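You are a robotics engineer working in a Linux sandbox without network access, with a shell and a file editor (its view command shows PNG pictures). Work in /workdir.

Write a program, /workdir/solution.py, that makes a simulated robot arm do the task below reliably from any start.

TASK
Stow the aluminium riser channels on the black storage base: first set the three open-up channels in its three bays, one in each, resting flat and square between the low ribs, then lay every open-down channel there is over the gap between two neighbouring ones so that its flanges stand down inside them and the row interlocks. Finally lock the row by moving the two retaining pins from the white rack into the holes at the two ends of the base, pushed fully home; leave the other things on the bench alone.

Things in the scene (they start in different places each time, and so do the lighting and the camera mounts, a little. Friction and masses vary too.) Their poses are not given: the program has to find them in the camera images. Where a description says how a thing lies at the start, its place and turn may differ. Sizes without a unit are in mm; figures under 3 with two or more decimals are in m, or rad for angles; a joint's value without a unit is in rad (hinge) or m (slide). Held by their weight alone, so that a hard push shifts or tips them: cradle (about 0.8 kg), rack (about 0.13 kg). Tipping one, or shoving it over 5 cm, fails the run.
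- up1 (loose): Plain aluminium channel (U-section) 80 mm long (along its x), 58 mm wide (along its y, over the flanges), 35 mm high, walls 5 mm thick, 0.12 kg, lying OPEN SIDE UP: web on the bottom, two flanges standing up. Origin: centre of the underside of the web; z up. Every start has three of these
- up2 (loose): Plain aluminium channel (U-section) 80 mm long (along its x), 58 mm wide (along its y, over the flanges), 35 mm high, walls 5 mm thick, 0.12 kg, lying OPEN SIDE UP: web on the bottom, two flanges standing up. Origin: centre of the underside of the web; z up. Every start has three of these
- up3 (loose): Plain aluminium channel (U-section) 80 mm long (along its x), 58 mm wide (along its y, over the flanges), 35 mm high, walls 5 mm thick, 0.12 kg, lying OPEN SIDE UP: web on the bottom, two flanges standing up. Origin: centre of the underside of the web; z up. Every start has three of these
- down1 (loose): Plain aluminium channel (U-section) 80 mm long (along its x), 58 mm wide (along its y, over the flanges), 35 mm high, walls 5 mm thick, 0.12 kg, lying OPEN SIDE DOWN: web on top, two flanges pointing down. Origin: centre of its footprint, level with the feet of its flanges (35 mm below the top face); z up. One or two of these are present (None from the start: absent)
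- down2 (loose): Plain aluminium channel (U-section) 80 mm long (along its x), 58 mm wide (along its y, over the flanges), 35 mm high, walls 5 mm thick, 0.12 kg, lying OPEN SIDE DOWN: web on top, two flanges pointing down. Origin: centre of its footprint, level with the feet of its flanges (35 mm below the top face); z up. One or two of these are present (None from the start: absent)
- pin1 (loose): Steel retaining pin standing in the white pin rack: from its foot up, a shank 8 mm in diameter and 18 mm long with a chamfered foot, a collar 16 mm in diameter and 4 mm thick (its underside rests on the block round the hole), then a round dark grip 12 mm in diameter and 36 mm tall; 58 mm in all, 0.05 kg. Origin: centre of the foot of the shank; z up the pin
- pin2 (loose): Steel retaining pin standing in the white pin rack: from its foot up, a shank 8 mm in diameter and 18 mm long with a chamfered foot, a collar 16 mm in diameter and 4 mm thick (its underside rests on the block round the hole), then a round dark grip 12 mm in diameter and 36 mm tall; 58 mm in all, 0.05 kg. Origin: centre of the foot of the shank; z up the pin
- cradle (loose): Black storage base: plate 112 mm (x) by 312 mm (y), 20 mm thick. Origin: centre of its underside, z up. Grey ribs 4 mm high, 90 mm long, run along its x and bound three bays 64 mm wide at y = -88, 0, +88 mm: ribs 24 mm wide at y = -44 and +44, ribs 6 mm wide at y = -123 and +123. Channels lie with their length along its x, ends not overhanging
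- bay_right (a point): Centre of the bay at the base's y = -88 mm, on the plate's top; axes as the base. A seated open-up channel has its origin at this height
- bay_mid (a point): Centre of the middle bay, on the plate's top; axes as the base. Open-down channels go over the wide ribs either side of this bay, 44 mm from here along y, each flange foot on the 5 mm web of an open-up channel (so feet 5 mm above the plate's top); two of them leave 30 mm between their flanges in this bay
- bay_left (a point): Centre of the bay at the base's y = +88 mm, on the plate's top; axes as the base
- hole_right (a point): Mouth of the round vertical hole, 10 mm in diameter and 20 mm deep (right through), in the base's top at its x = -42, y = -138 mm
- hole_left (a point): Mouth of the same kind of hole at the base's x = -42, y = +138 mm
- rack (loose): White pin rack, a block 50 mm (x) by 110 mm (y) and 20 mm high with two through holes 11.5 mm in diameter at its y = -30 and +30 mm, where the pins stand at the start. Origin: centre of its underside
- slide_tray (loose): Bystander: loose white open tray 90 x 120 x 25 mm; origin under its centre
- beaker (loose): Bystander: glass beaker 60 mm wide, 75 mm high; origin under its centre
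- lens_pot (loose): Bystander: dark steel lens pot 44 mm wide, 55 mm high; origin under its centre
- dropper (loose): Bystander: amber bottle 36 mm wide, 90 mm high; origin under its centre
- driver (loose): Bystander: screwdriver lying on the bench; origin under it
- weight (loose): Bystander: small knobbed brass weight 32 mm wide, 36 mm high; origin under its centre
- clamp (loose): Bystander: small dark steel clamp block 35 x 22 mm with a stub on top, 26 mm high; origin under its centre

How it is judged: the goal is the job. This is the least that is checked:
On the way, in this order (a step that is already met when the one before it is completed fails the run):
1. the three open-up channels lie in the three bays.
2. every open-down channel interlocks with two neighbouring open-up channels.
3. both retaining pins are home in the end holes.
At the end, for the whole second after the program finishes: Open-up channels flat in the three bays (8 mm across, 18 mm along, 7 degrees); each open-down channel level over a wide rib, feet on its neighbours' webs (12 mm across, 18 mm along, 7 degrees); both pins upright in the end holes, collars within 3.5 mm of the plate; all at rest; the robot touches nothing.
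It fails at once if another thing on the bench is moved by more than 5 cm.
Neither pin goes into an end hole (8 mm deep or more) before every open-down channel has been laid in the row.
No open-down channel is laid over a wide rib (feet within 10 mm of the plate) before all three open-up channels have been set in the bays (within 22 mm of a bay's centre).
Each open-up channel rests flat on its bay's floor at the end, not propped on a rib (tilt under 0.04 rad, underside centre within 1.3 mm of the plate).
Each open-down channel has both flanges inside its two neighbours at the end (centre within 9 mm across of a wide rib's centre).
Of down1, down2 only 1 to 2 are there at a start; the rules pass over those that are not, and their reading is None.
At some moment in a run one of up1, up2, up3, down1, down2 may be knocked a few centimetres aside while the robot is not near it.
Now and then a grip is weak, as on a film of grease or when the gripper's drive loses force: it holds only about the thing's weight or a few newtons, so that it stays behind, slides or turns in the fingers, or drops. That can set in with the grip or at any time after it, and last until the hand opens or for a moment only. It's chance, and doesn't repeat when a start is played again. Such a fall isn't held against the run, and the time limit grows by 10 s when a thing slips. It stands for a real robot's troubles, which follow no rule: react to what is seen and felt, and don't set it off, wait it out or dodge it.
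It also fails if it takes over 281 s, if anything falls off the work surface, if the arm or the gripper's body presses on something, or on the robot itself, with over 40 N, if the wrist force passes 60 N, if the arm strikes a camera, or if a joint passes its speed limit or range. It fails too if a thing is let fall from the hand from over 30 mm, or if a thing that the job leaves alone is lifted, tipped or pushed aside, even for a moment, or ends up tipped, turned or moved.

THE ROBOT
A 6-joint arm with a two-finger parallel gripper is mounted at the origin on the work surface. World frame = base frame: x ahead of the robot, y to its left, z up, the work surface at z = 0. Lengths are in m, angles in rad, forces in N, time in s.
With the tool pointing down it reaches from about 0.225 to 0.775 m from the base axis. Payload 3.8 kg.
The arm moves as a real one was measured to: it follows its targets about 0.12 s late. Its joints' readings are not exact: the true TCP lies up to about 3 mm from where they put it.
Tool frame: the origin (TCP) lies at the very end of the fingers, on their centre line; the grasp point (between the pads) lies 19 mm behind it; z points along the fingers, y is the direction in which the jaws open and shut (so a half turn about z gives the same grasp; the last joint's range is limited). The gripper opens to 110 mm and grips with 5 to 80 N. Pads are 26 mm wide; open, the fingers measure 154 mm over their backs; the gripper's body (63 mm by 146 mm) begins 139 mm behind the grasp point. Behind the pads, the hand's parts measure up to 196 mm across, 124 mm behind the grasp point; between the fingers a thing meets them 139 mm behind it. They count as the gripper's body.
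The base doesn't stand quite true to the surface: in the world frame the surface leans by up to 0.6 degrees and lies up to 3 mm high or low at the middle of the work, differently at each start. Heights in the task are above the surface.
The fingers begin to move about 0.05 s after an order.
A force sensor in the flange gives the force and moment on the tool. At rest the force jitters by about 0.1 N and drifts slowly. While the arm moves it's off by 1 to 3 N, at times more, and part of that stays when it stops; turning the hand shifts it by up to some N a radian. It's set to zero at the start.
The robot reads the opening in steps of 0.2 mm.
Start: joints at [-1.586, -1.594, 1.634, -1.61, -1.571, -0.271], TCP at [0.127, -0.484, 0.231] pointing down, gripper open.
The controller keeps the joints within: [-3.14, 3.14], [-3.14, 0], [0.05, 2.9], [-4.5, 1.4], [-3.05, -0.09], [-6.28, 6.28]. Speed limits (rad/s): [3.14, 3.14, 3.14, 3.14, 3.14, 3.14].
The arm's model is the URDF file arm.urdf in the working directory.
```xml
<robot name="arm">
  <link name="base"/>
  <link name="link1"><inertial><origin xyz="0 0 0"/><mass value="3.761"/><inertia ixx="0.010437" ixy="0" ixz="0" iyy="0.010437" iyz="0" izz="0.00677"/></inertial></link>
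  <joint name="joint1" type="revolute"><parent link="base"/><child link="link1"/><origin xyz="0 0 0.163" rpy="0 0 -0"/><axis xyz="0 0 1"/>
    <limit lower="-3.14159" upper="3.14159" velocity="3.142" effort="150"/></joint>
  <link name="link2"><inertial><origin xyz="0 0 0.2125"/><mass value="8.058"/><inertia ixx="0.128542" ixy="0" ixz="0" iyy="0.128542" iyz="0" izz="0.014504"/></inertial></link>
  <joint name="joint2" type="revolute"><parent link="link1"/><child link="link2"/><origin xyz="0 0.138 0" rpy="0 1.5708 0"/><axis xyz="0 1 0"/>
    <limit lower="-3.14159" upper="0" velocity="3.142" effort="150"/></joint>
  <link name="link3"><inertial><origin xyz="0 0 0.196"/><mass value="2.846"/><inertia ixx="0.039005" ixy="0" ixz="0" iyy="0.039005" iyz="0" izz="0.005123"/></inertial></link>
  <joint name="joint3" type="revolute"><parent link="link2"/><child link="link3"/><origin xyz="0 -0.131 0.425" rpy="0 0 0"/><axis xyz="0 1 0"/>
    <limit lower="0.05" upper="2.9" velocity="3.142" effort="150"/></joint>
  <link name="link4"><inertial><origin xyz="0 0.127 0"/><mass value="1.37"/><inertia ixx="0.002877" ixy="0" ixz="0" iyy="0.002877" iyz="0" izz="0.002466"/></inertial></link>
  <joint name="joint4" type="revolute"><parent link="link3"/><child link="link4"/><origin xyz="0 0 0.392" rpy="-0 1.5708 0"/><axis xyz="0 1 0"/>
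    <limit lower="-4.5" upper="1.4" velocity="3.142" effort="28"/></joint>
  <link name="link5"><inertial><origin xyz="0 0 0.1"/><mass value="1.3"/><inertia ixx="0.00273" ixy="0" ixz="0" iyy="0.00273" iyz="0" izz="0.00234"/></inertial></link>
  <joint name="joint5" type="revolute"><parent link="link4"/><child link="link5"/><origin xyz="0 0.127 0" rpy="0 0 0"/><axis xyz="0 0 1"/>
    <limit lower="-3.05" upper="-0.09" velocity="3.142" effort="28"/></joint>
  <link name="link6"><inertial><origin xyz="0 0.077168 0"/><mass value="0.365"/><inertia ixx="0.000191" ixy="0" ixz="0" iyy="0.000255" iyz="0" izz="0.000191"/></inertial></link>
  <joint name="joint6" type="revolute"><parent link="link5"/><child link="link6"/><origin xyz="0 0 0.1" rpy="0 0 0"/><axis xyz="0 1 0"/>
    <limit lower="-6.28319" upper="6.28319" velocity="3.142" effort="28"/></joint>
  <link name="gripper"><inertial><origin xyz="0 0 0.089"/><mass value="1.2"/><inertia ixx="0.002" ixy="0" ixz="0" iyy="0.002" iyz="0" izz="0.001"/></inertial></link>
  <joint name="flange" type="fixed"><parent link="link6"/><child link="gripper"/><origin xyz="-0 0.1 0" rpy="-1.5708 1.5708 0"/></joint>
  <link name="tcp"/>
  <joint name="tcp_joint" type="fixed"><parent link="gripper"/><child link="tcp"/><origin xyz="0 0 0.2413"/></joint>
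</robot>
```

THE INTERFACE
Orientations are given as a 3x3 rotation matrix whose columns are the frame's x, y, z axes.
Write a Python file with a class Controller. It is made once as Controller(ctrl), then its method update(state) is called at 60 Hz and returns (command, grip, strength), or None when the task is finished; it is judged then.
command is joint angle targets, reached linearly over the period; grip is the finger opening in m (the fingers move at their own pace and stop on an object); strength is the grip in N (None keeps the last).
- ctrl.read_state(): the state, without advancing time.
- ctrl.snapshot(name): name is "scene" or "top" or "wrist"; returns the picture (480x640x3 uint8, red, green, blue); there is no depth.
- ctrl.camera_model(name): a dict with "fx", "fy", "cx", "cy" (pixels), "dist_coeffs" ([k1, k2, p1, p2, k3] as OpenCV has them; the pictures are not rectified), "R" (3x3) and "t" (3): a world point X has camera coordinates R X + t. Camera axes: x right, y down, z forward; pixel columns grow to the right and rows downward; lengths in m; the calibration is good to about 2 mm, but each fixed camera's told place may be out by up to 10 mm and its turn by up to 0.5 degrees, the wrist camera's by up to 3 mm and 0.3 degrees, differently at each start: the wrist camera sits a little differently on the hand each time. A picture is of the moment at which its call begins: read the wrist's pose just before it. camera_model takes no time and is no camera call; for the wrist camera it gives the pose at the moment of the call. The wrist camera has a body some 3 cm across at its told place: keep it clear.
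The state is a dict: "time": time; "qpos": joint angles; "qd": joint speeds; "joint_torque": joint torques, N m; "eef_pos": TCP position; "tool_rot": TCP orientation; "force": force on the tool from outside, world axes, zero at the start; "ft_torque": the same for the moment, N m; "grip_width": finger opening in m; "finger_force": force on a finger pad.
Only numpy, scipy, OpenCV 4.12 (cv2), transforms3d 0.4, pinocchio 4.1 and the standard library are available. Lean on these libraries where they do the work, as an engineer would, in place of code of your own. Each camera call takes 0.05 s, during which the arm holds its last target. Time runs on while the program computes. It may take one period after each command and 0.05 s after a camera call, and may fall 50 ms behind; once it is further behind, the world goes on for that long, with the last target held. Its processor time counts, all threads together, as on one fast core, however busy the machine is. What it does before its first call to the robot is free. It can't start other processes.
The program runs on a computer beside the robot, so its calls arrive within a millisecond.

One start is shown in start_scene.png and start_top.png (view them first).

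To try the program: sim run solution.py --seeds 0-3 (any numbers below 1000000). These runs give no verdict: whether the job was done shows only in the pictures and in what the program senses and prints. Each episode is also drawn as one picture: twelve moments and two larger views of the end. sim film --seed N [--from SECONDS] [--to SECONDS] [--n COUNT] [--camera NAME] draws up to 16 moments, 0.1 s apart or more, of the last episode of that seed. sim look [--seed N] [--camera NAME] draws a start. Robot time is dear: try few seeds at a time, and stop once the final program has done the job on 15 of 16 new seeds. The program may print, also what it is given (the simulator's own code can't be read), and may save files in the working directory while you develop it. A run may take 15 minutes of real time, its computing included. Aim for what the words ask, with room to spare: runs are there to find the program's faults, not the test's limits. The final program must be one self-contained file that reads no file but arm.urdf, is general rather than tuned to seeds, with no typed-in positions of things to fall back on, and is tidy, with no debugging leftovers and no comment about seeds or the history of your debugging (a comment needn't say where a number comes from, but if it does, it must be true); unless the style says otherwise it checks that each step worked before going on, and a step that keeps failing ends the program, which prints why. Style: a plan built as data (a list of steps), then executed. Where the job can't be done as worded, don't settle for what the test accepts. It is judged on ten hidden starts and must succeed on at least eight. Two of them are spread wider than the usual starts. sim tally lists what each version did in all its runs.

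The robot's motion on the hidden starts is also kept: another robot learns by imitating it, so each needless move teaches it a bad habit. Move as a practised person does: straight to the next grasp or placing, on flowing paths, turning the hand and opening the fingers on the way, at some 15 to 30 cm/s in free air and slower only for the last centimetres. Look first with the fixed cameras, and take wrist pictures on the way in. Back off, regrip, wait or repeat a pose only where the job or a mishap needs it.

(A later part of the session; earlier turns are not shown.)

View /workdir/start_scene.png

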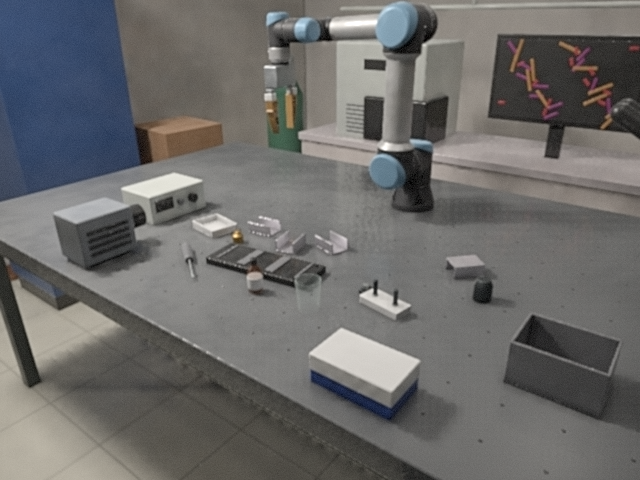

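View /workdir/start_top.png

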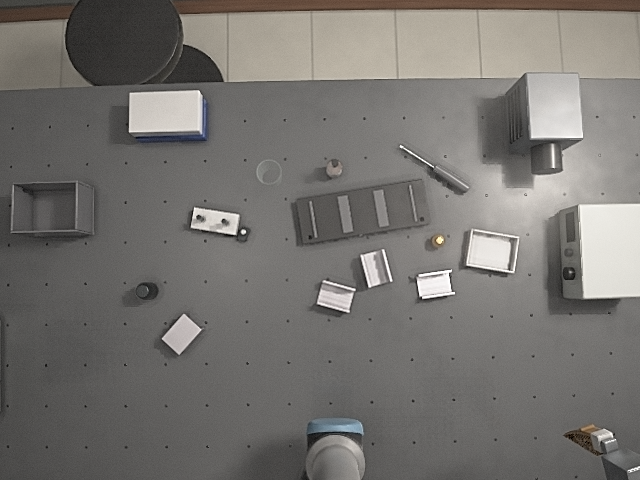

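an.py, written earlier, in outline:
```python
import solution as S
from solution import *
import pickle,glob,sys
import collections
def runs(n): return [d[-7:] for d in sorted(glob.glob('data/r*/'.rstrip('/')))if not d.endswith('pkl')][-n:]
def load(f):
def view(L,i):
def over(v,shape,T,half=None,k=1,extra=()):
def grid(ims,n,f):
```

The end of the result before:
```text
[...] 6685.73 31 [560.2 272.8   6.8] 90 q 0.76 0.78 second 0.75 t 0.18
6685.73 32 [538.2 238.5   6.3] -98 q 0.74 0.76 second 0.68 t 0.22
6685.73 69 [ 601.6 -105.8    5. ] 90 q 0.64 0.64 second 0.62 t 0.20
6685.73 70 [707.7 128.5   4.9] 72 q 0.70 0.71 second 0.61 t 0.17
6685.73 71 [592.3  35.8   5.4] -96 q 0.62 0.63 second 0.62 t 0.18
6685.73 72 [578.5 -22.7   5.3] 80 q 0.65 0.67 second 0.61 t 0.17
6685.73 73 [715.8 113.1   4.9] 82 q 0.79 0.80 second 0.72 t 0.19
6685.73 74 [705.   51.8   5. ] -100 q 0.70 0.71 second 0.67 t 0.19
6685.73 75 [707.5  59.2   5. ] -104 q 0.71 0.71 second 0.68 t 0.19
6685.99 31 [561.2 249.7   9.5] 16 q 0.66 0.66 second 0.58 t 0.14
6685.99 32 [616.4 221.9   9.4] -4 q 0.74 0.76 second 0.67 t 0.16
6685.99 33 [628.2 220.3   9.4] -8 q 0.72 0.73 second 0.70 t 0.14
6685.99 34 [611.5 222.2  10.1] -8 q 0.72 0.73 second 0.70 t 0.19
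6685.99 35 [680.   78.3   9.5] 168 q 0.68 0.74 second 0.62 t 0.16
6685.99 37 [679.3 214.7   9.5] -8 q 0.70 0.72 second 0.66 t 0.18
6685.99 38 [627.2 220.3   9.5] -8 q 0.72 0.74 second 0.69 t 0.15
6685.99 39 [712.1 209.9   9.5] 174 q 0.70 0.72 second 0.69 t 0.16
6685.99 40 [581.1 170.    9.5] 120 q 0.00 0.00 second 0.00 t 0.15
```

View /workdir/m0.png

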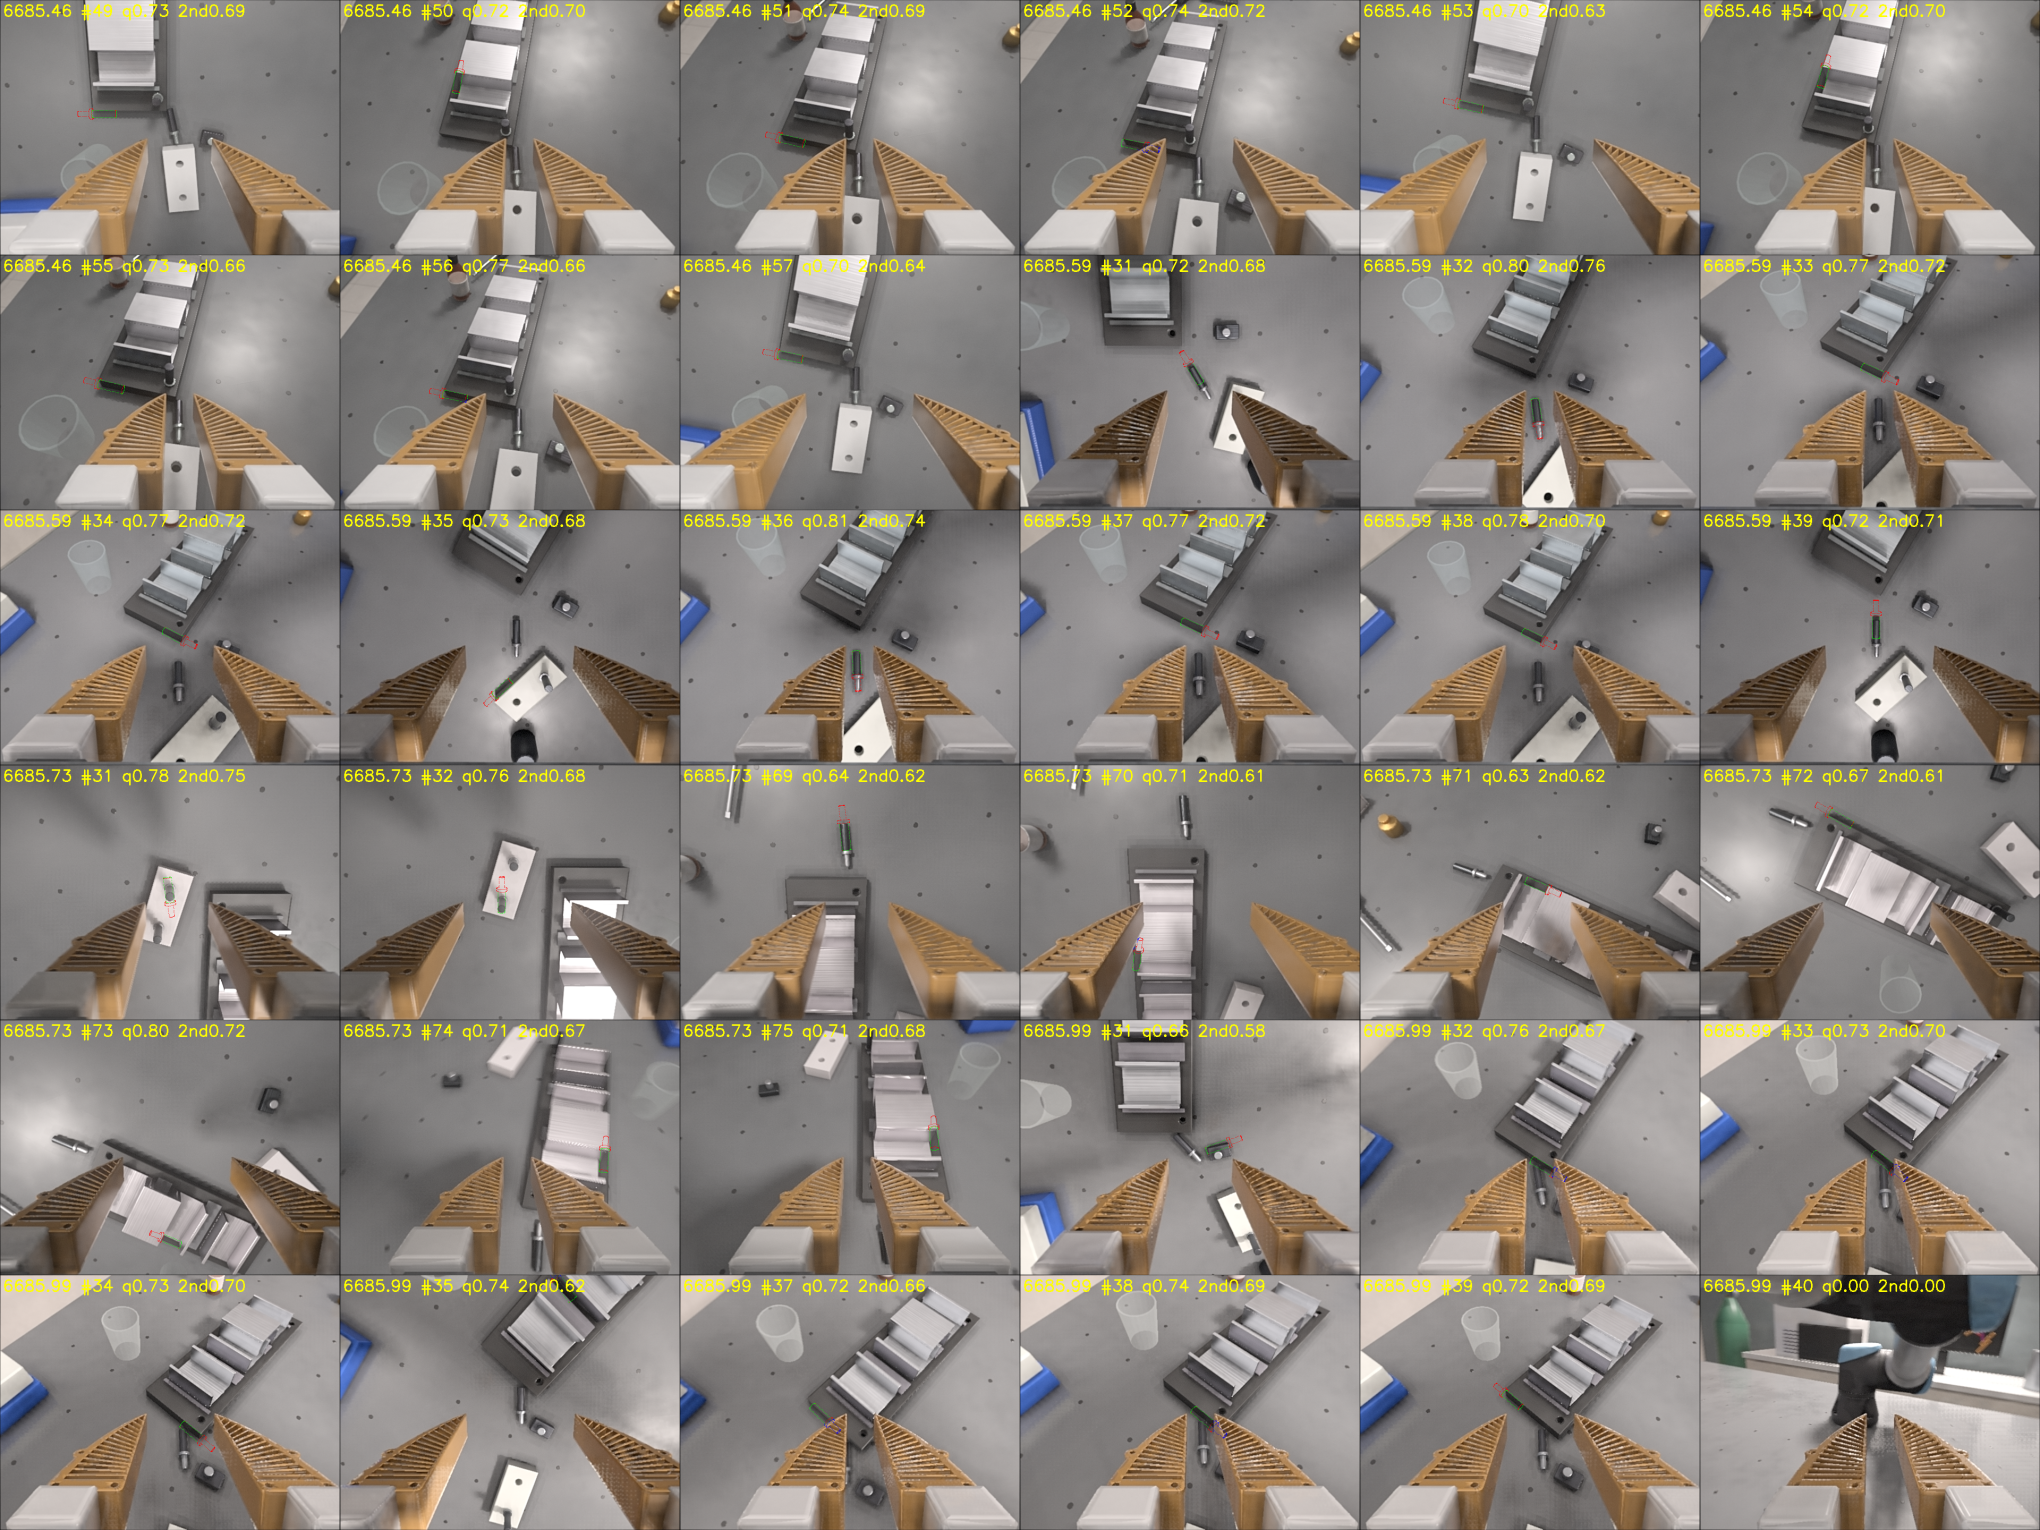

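```bash
cd /workdir && cat > t12.py <<'E'
from an import *
ims=[]
for f,p,yaw,ids in [('6685.46',(648,178,9),-80,range(49,58)),('6685.59',(593,273,10),-59,range(31,40)),('6685.73',(602,-84,5),-90,(69,70,71,72,73,74,77,78)),('6685.99',(638,236,9),-55,(31,32,33,34,35,37,38,39))]:
    L=load(f)
    for i in ids:
        v=view(L,i);T=pose(np.array(p)*MM,np.radians(yaw));cell=.0003;size=(330,170)
        P=np.array([[cell,0,-cell*(size[0]-1)/2],[0,cell,-cell*(size[1]-1)/2],[0,0,0],[0,0,1]])
        im=cv2.warpPerspective(v.rgb,v.K@(v.T@T)[:3]@P,size,flags=cv2.INTER_CUBIC|cv2.WARP_INVERSE_MAP)
        ims.append(cv2.putText(im[:,:,::-1].copy(),'%s %d'%(f,i),(3,14),0,.5,(0,255,255),1))
grid(ims,5,'m0.png')
E
python t12.py
```

View /workdir/m0.png

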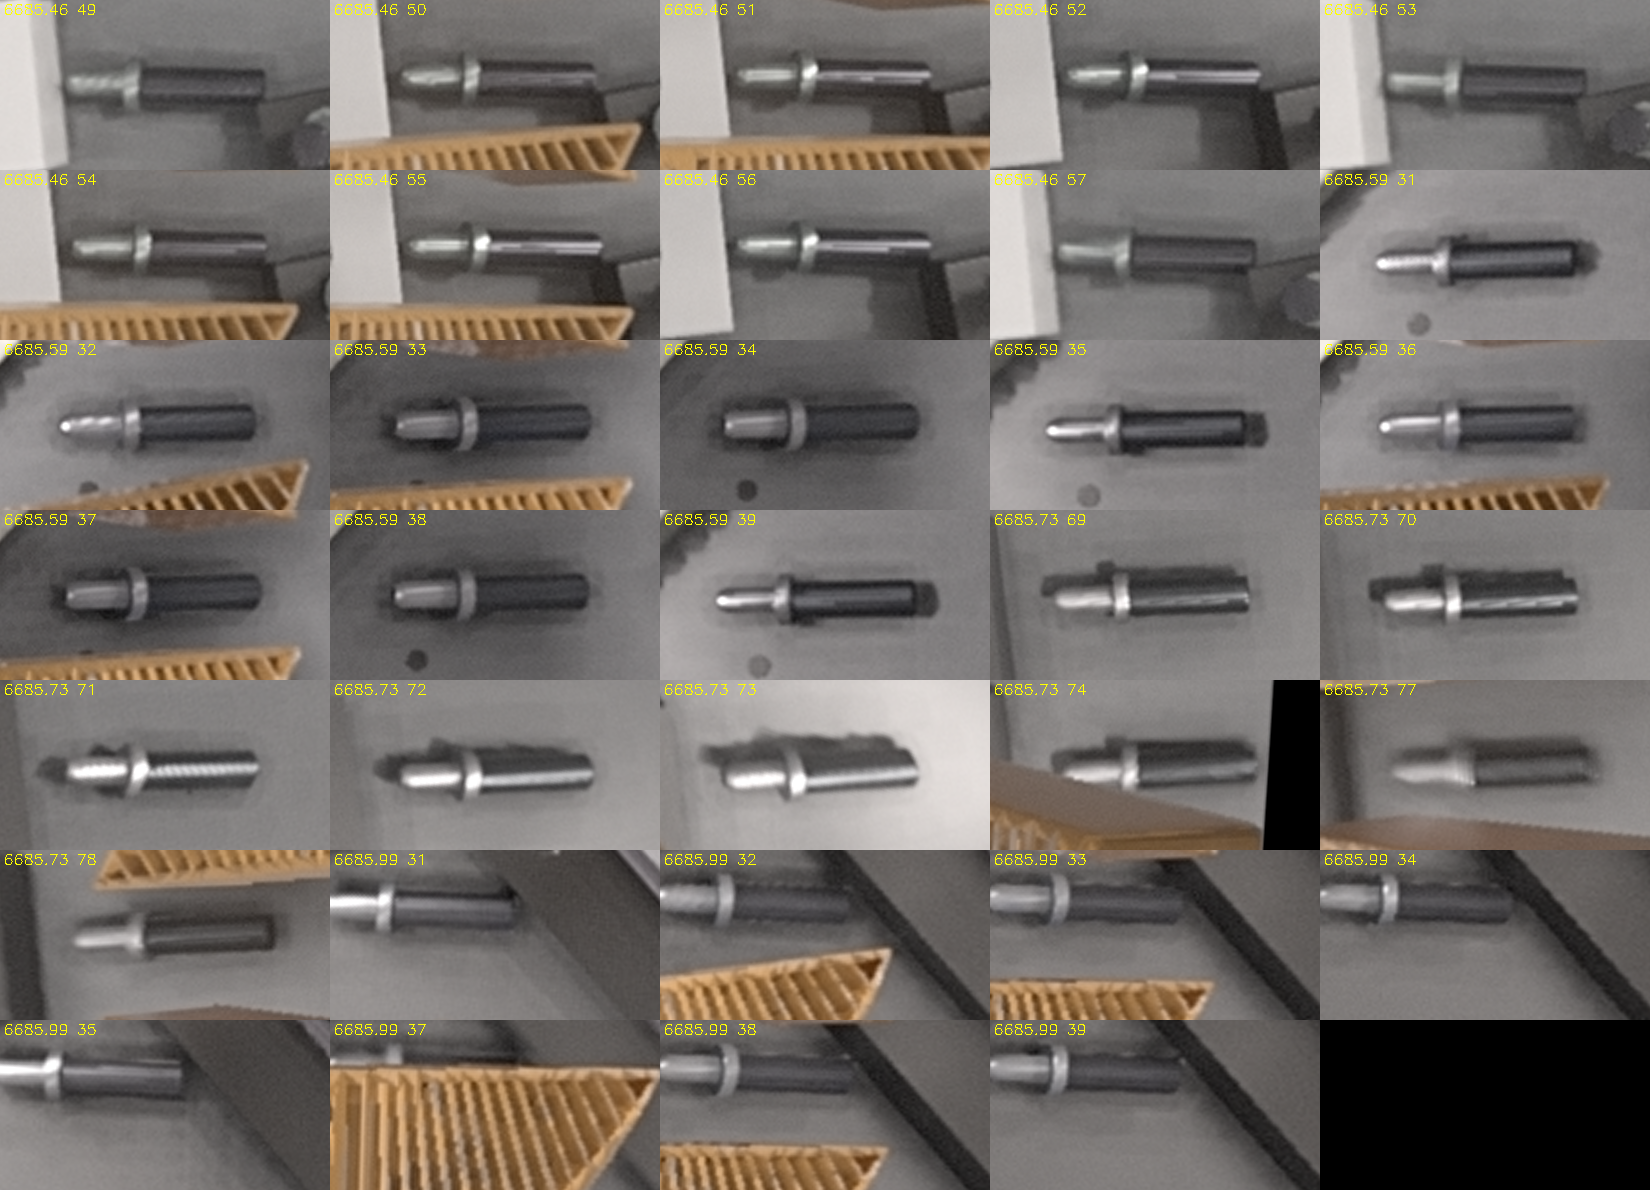

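```bash
cd /workdir && cat > t11.py <<'E'
from an import *
import time
MARKS=[((-17,-4,0),(-17,-4,s*5)) for s in(-1,1)]+[((-1,1,s*3),(3,7,s*3)) for s in(-1,1)]+[((-1,1,s*5),(-6,-3,s*5)) for s in(-1,1)]+[((7,34,s*11),(7,34,s*5)) for s in(-1,1)]+[((-18,-14,0),(-25,-22,0)),((-17,-4,0),(7,34,0))]
def lying(v,guesses,reach,cell):
    n=int(reach/cell);b=int(.036/cell);span=2*n+1
    g=np.log(v.grey+20)
    out=[]
    for T in guesses:
        P=np.array([[cell,0,-cell*(n+b)],[0,cell,-cell*(n+b)],[0,0,0],[0,0,1]])
        im,cl=(cv2.warpPerspective(x,v.K@(v.T@T)[:3]@P,(span+2*b,)*2,flags=cv2.INTER_LINEAR|cv2.WARP_INVERSE_MAP) for x in (g,v.clear))
        S=np.cumsum(cv2.GaussianBlur(im,(0,0),.0006/cell),1)
        def mean(strip):
            i0,i1,j=b+np.rint(np.array(strip)*MM/cell).astype(int)
            return (S[j:j+span,i1:i1+span]-S[j:j+span,i0-1:i0-1+span])/np.float32(i1-i0+1)
        sc=cl[b:-b,b:-b].copy()
        for hi,lo in MARKS:
            c=np.maximum(mean(hi)-mean(lo),0.01);sc*=c/(c+0.15)
        _,q,_,(i,j)=cv2.minMaxLoc(sc)
        out.append((T@pose(((i-n)*cell,(j-n)*cell,0)),q**(1/len(MARKS))))
    return out
ims=[]
for f in ['6685.46','6685.59','6685.73','6685.99']:
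    L=load(f);n=0
    for i,p in enumerate(L['pics']):
        F=[x for x in L['fits'] if x[0]==i and x[1]=='PIN']
        if F and n<9 and not (f=='6685.73' and i<35 and i>32):
            n+=1;v=view(L,i);_,_,c,A,B,q=max(F,key=lambda x:x[5]);z=min(x[3][2,3] for x in F); z=z if z<.02 else z-.022
            t=time.time();o=lying(v,turned(pose((*B[:2,3],z+.003)),range(0,360,8)),0.12,0.001)
            T,q0=best_of(o);second=max(q for U,q in o if apart(U,T)>.03)
            T,q=best_of(lying(v,turned(T,range(-8,9,2)),0.004,0.0005));t=time.time()-t
            im=over(v,PIN,T@pose((-0.02,0,-0.003),0,np.pi/2+.056)).copy();print(f,i,T[:3,3]*1e3,'%.0f q %.2f %.2f second %.2f t %.2f'%(np.degrees(yaw_of(T)),q0,q,second,t))
E
python t11.py
```

```text
6685.46 49 [646.7 185.3  13. ] -78 q 0.59 0.63 second 0.53 t 0.59
6685.46 50 [645.4 185.2  13. ] -76 q 0.75 0.76 second 0.66 t 0.64
6685.46 51 [647.1 184.3  13. ] -64 q 0.72 0.72 second 0.66 t 0.61
6685.46 52 [644.7 183.9  12.6] -76 q 0.71 0.76 second 0.66 t 0.54
6685.46 53 [646.7 184.7  14. ] -76 q 0.60 0.63 second 0.53 t 0.48
6685.46 54 [644.8 185.   13.8] -78 q 0.75 0.76 second 0.62 t 0.50
6685.46 55 [647.5 184.2  13.8] -64 q 0.73 0.74 second 0.68 t 0.52
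6685.46 56 [644.7 183.3  12.2] -76 q 0.72 0.77 second 0.67 t 0.50
6685.46 57 [646.6 185.1  13.8] -76 q 0.55 0.57 second 0.53 t 0.51
6685.59 31 [549.3 295.6  14.5] 56 q 0.57 0.57 second 0.54 t 0.63
6685.59 32 [587.9 282.2  14.2] -58 q 0.68 0.70 second 0.58 t 0.60
6685.59 33 [588.2 281.2  14.2] -60 q 0.76 0.78 second 0.50 t 0.59
6685.59 34 [587.8 280.9  13.3] -60 q 0.77 0.79 second 0.58 t 0.49
6685.59 35 [589.6 284.6  14.9] -56 q 0.56 0.56 second 0.56 t 0.58
6685.59 36 [587.4 282.1  14.8] -58 q 0.66 0.68 second 0.59 t 0.61
6685.59 37 [588.2 281.4  14.8] -60 q 0.76 0.78 second 0.52 t 0.68
6685.59 38 [587.6 280.8  13.2] -60 q 0.77 0.79 second 0.54 t 0.62
6685.59 39 [716.8 163.2  14.7] -28 q 0.56 0.57 second 0.56 t 0.57
6685.73 31 [717.  198.9  10.8] 102 q 0.52 0.53 second 0.50 t 0.56
6685.73 32 [717.5 211.2  10.3] 144 q 0.55 0.55 second 0.54 t 0.61
6685.73 69 [602.5 -74.4   9. ] -94 q 0.77 0.80 second 0.49 t 0.52
6685.73 70 [605.8  15.4   8.9] 154 q 0.60 0.60 second 0.50 t 0.55
6685.73 71 [605.3 -74.2   9.4] -88 q 0.79 0.79 second 0.61 t 0.51
6685.73 72 [605.4 -75.7   9.3] -94 q 0.77 0.79 second 0.52 t 0.51
6685.73 73 [603.9 -74.1   8.9] -96 q 0.75 0.76 second 0.51 t 0.54
6685.73 74 [603.2 -76.6   9. ] -94 q 0.77 0.78 second 0.49 t 0.47
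6685.73 75 [ 597.4 -120.6    9. ] -122 q 0.51 0.56 second 0.49 t 0.57
6685.99 31 [611.9 257.   13.5] -52 q 0.75 0.79 second 0.55 t 0.53
6685.99 32 [611.9 255.6  13.4] -52 q 0.75 0.77 second 0.56 t 0.44
6685.99 33 [612.2 254.4  13.4] -58 q 0.76 0.77 second 0.57 t 0.51
6685.99 34 [612.4 255.4  14.1] -52 q 0.74 0.77 second 0.57 t 0.55
6685.99 35 [611.8 257.3  13.5] -52 q 0.74 0.77 second 0.55 t 0.55
6685.99 37 [704.4 156.6  13.5] -88 q 0.60 0.59 second 0.54 t 0.50
6685.99 38 [612.4 255.6  13.5] -52 q 0.72 0.75 second 0.56 t 0.48
6685.99 39 [612.3 255.   13.5] -52 q 0.75 0.79 second 0.60 t 0.55
6685.99 40 [526.2  94.9  13.5] -8 q 0.00 0.00 second 0.00 t 0.50
```

```bash
cd /workdir && python - <<'E'
s=open('t11.py').read()
s=s.replace("MARKS=[((-17,-4,0),(-17,-4,s*5)) for s in(-1,1)]","MARKS=[((-17,-11,0),(-17,-11,s*5)) for s in(-1,1)]+[((-10,-4,0),(-10,-4,s*5)) for s in(-1,1)]+[((24,35,s*10),(24,35,s*5)) for s in(-1,1)]").replace("((7,34,s*11),(7,34,s*5))","((7,22,s*11),(7,22,s*5))")
s=s.replace("            t=time.time();o=","""            base=[x[4] for x in L['fits'] if x[1]=='BASE' and x[0]<=i and x[5]>.5][-1]
            v.blank(box(base,(-.045,-.126,.02),(.045,.126,.06)))
            t=time.time();o=""")
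open('t11.py','w').write(s)
E
python t11.py
```

```text
6685.46 49 [646.7 185.3  13. ] -78 q 0.62 0.65 second 0.45 t 0.59
6685.46 50 [645.4 185.2  13. ] -76 q 0.73 0.74 second 0.57 t 0.54
6685.46 51 [644.9 184.   13. ] -78 q 0.71 0.74 second 0.59 t 0.56
6685.46 52 [644.7 183.9  12.6] -76 q 0.69 0.74 second 0.45 t 0.53
6685.46 53 [646.2 184.6  14. ] -78 q 0.62 0.66 second 0.40 t 0.45
6685.46 54 [644.8 185.   13.8] -78 q 0.72 0.75 second 0.57 t 0.50
6685.46 55 [644.9 183.7  13.8] -76 q 0.68 0.72 second 0.60 t 0.53
6685.46 56 [644.7 183.7  12.2] -76 q 0.70 0.75 second 0.50 t 0.45
6685.46 57 [646.6 185.1  13.8] -76 q 0.59 0.61 second 0.40 t 0.49
6685.59 31 [589.1 284.   14.5] -60 q 0.56 0.59 second 0.55 t 0.47
6685.59 32 [587.5 281.9  14.2] -58 q 0.68 0.71 second 0.41 t 0.46
6685.59 33 [588.2 281.2  14.2] -60 q 0.74 0.77 second 0.42 t 0.48
6685.59 34 [587.8 280.9  13.3] -60 q 0.75 0.78 second 0.41 t 0.51
6685.59 35 [589.1 284.3  14.9] -58 q 0.58 0.59 second 0.46 t 0.51
6685.59 36 [587.4 282.1  14.8] -58 q 0.68 0.70 second 0.44 t 0.47
6685.59 37 [588.2 281.4  14.8] -60 q 0.74 0.77 second 0.41 t 0.53
6685.59 38 [588.1 281.   13.2] -60 q 0.76 0.78 second 0.40 t 0.45
6685.59 39 [589.2 284.3  14.7] -58 q 0.59 0.60 second 0.47 t 0.46
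6685.73 31 [628.7 259.8  10.8] -64 q 0.42 0.42 second 0.41 t 0.53
6685.73 32 [607.  148.9  10.3] -114 q 0.38 0.38 second 0.37 t 0.51
6685.73 69 [602.5 -74.5   9. ] -94 q 0.77 0.80 second 0.31 t 0.47
6685.73 70 [600.7 -61.5   8.9] 108 q 0.42 0.42 second 0.32 t 0.47
6685.73 71 [605.3 -73.7   9.4] -90 q 0.78 0.78 second 0.29 t 0.43
6685.73 72 [605.4 -75.7   9.3] -94 q 0.77 0.79 second 0.38 t 0.47
6685.73 73 [603.9 -74.1   8.9] -96 q 0.76 0.76 second 0.38 t 0.48
6685.73 74 [603.2 -76.6   9. ] -94 q 0.78 0.79 second 0.36 t 0.45
6685.73 75 [656.9 -13.1   9. ] -26 q 0.39 0.44 second 0.39 t 0.52
6685.99 31 [611.8 256.7  13.5] -52 q 0.74 0.78 second 0.47 t 0.61
6685.99 32 [610.9 256.2  13.4] -54 q 0.71 0.71 second 0.44 t 0.58
6685.99 33 [612.2 254.4  13.4] -58 q 0.71 0.74 second 0.49 t 0.52
6685.99 34 [612.2 255.3  14.1] -52 q 0.64 0.66 second 0.43 t 0.50
6685.99 35 [611.4 257.   13.5] -54 q 0.72 0.74 second 0.51 t 0.67
6685.99 37 [593.6 257.3  13.5] -156 q 0.43 0.45 second 0.34 t 0.67
6685.99 38 [612.4 255.   13.5] -52 q 0.63 0.65 second 0.50 t 0.66
6685.99 39 [611.7 255.7  13.5] -52 q 0.65 0.75 second 0.43 t 0.56
6685.99 40 [526.2  94.9  13.5] -8 q 0.00 0.00 second 0.00 t 0.52
```

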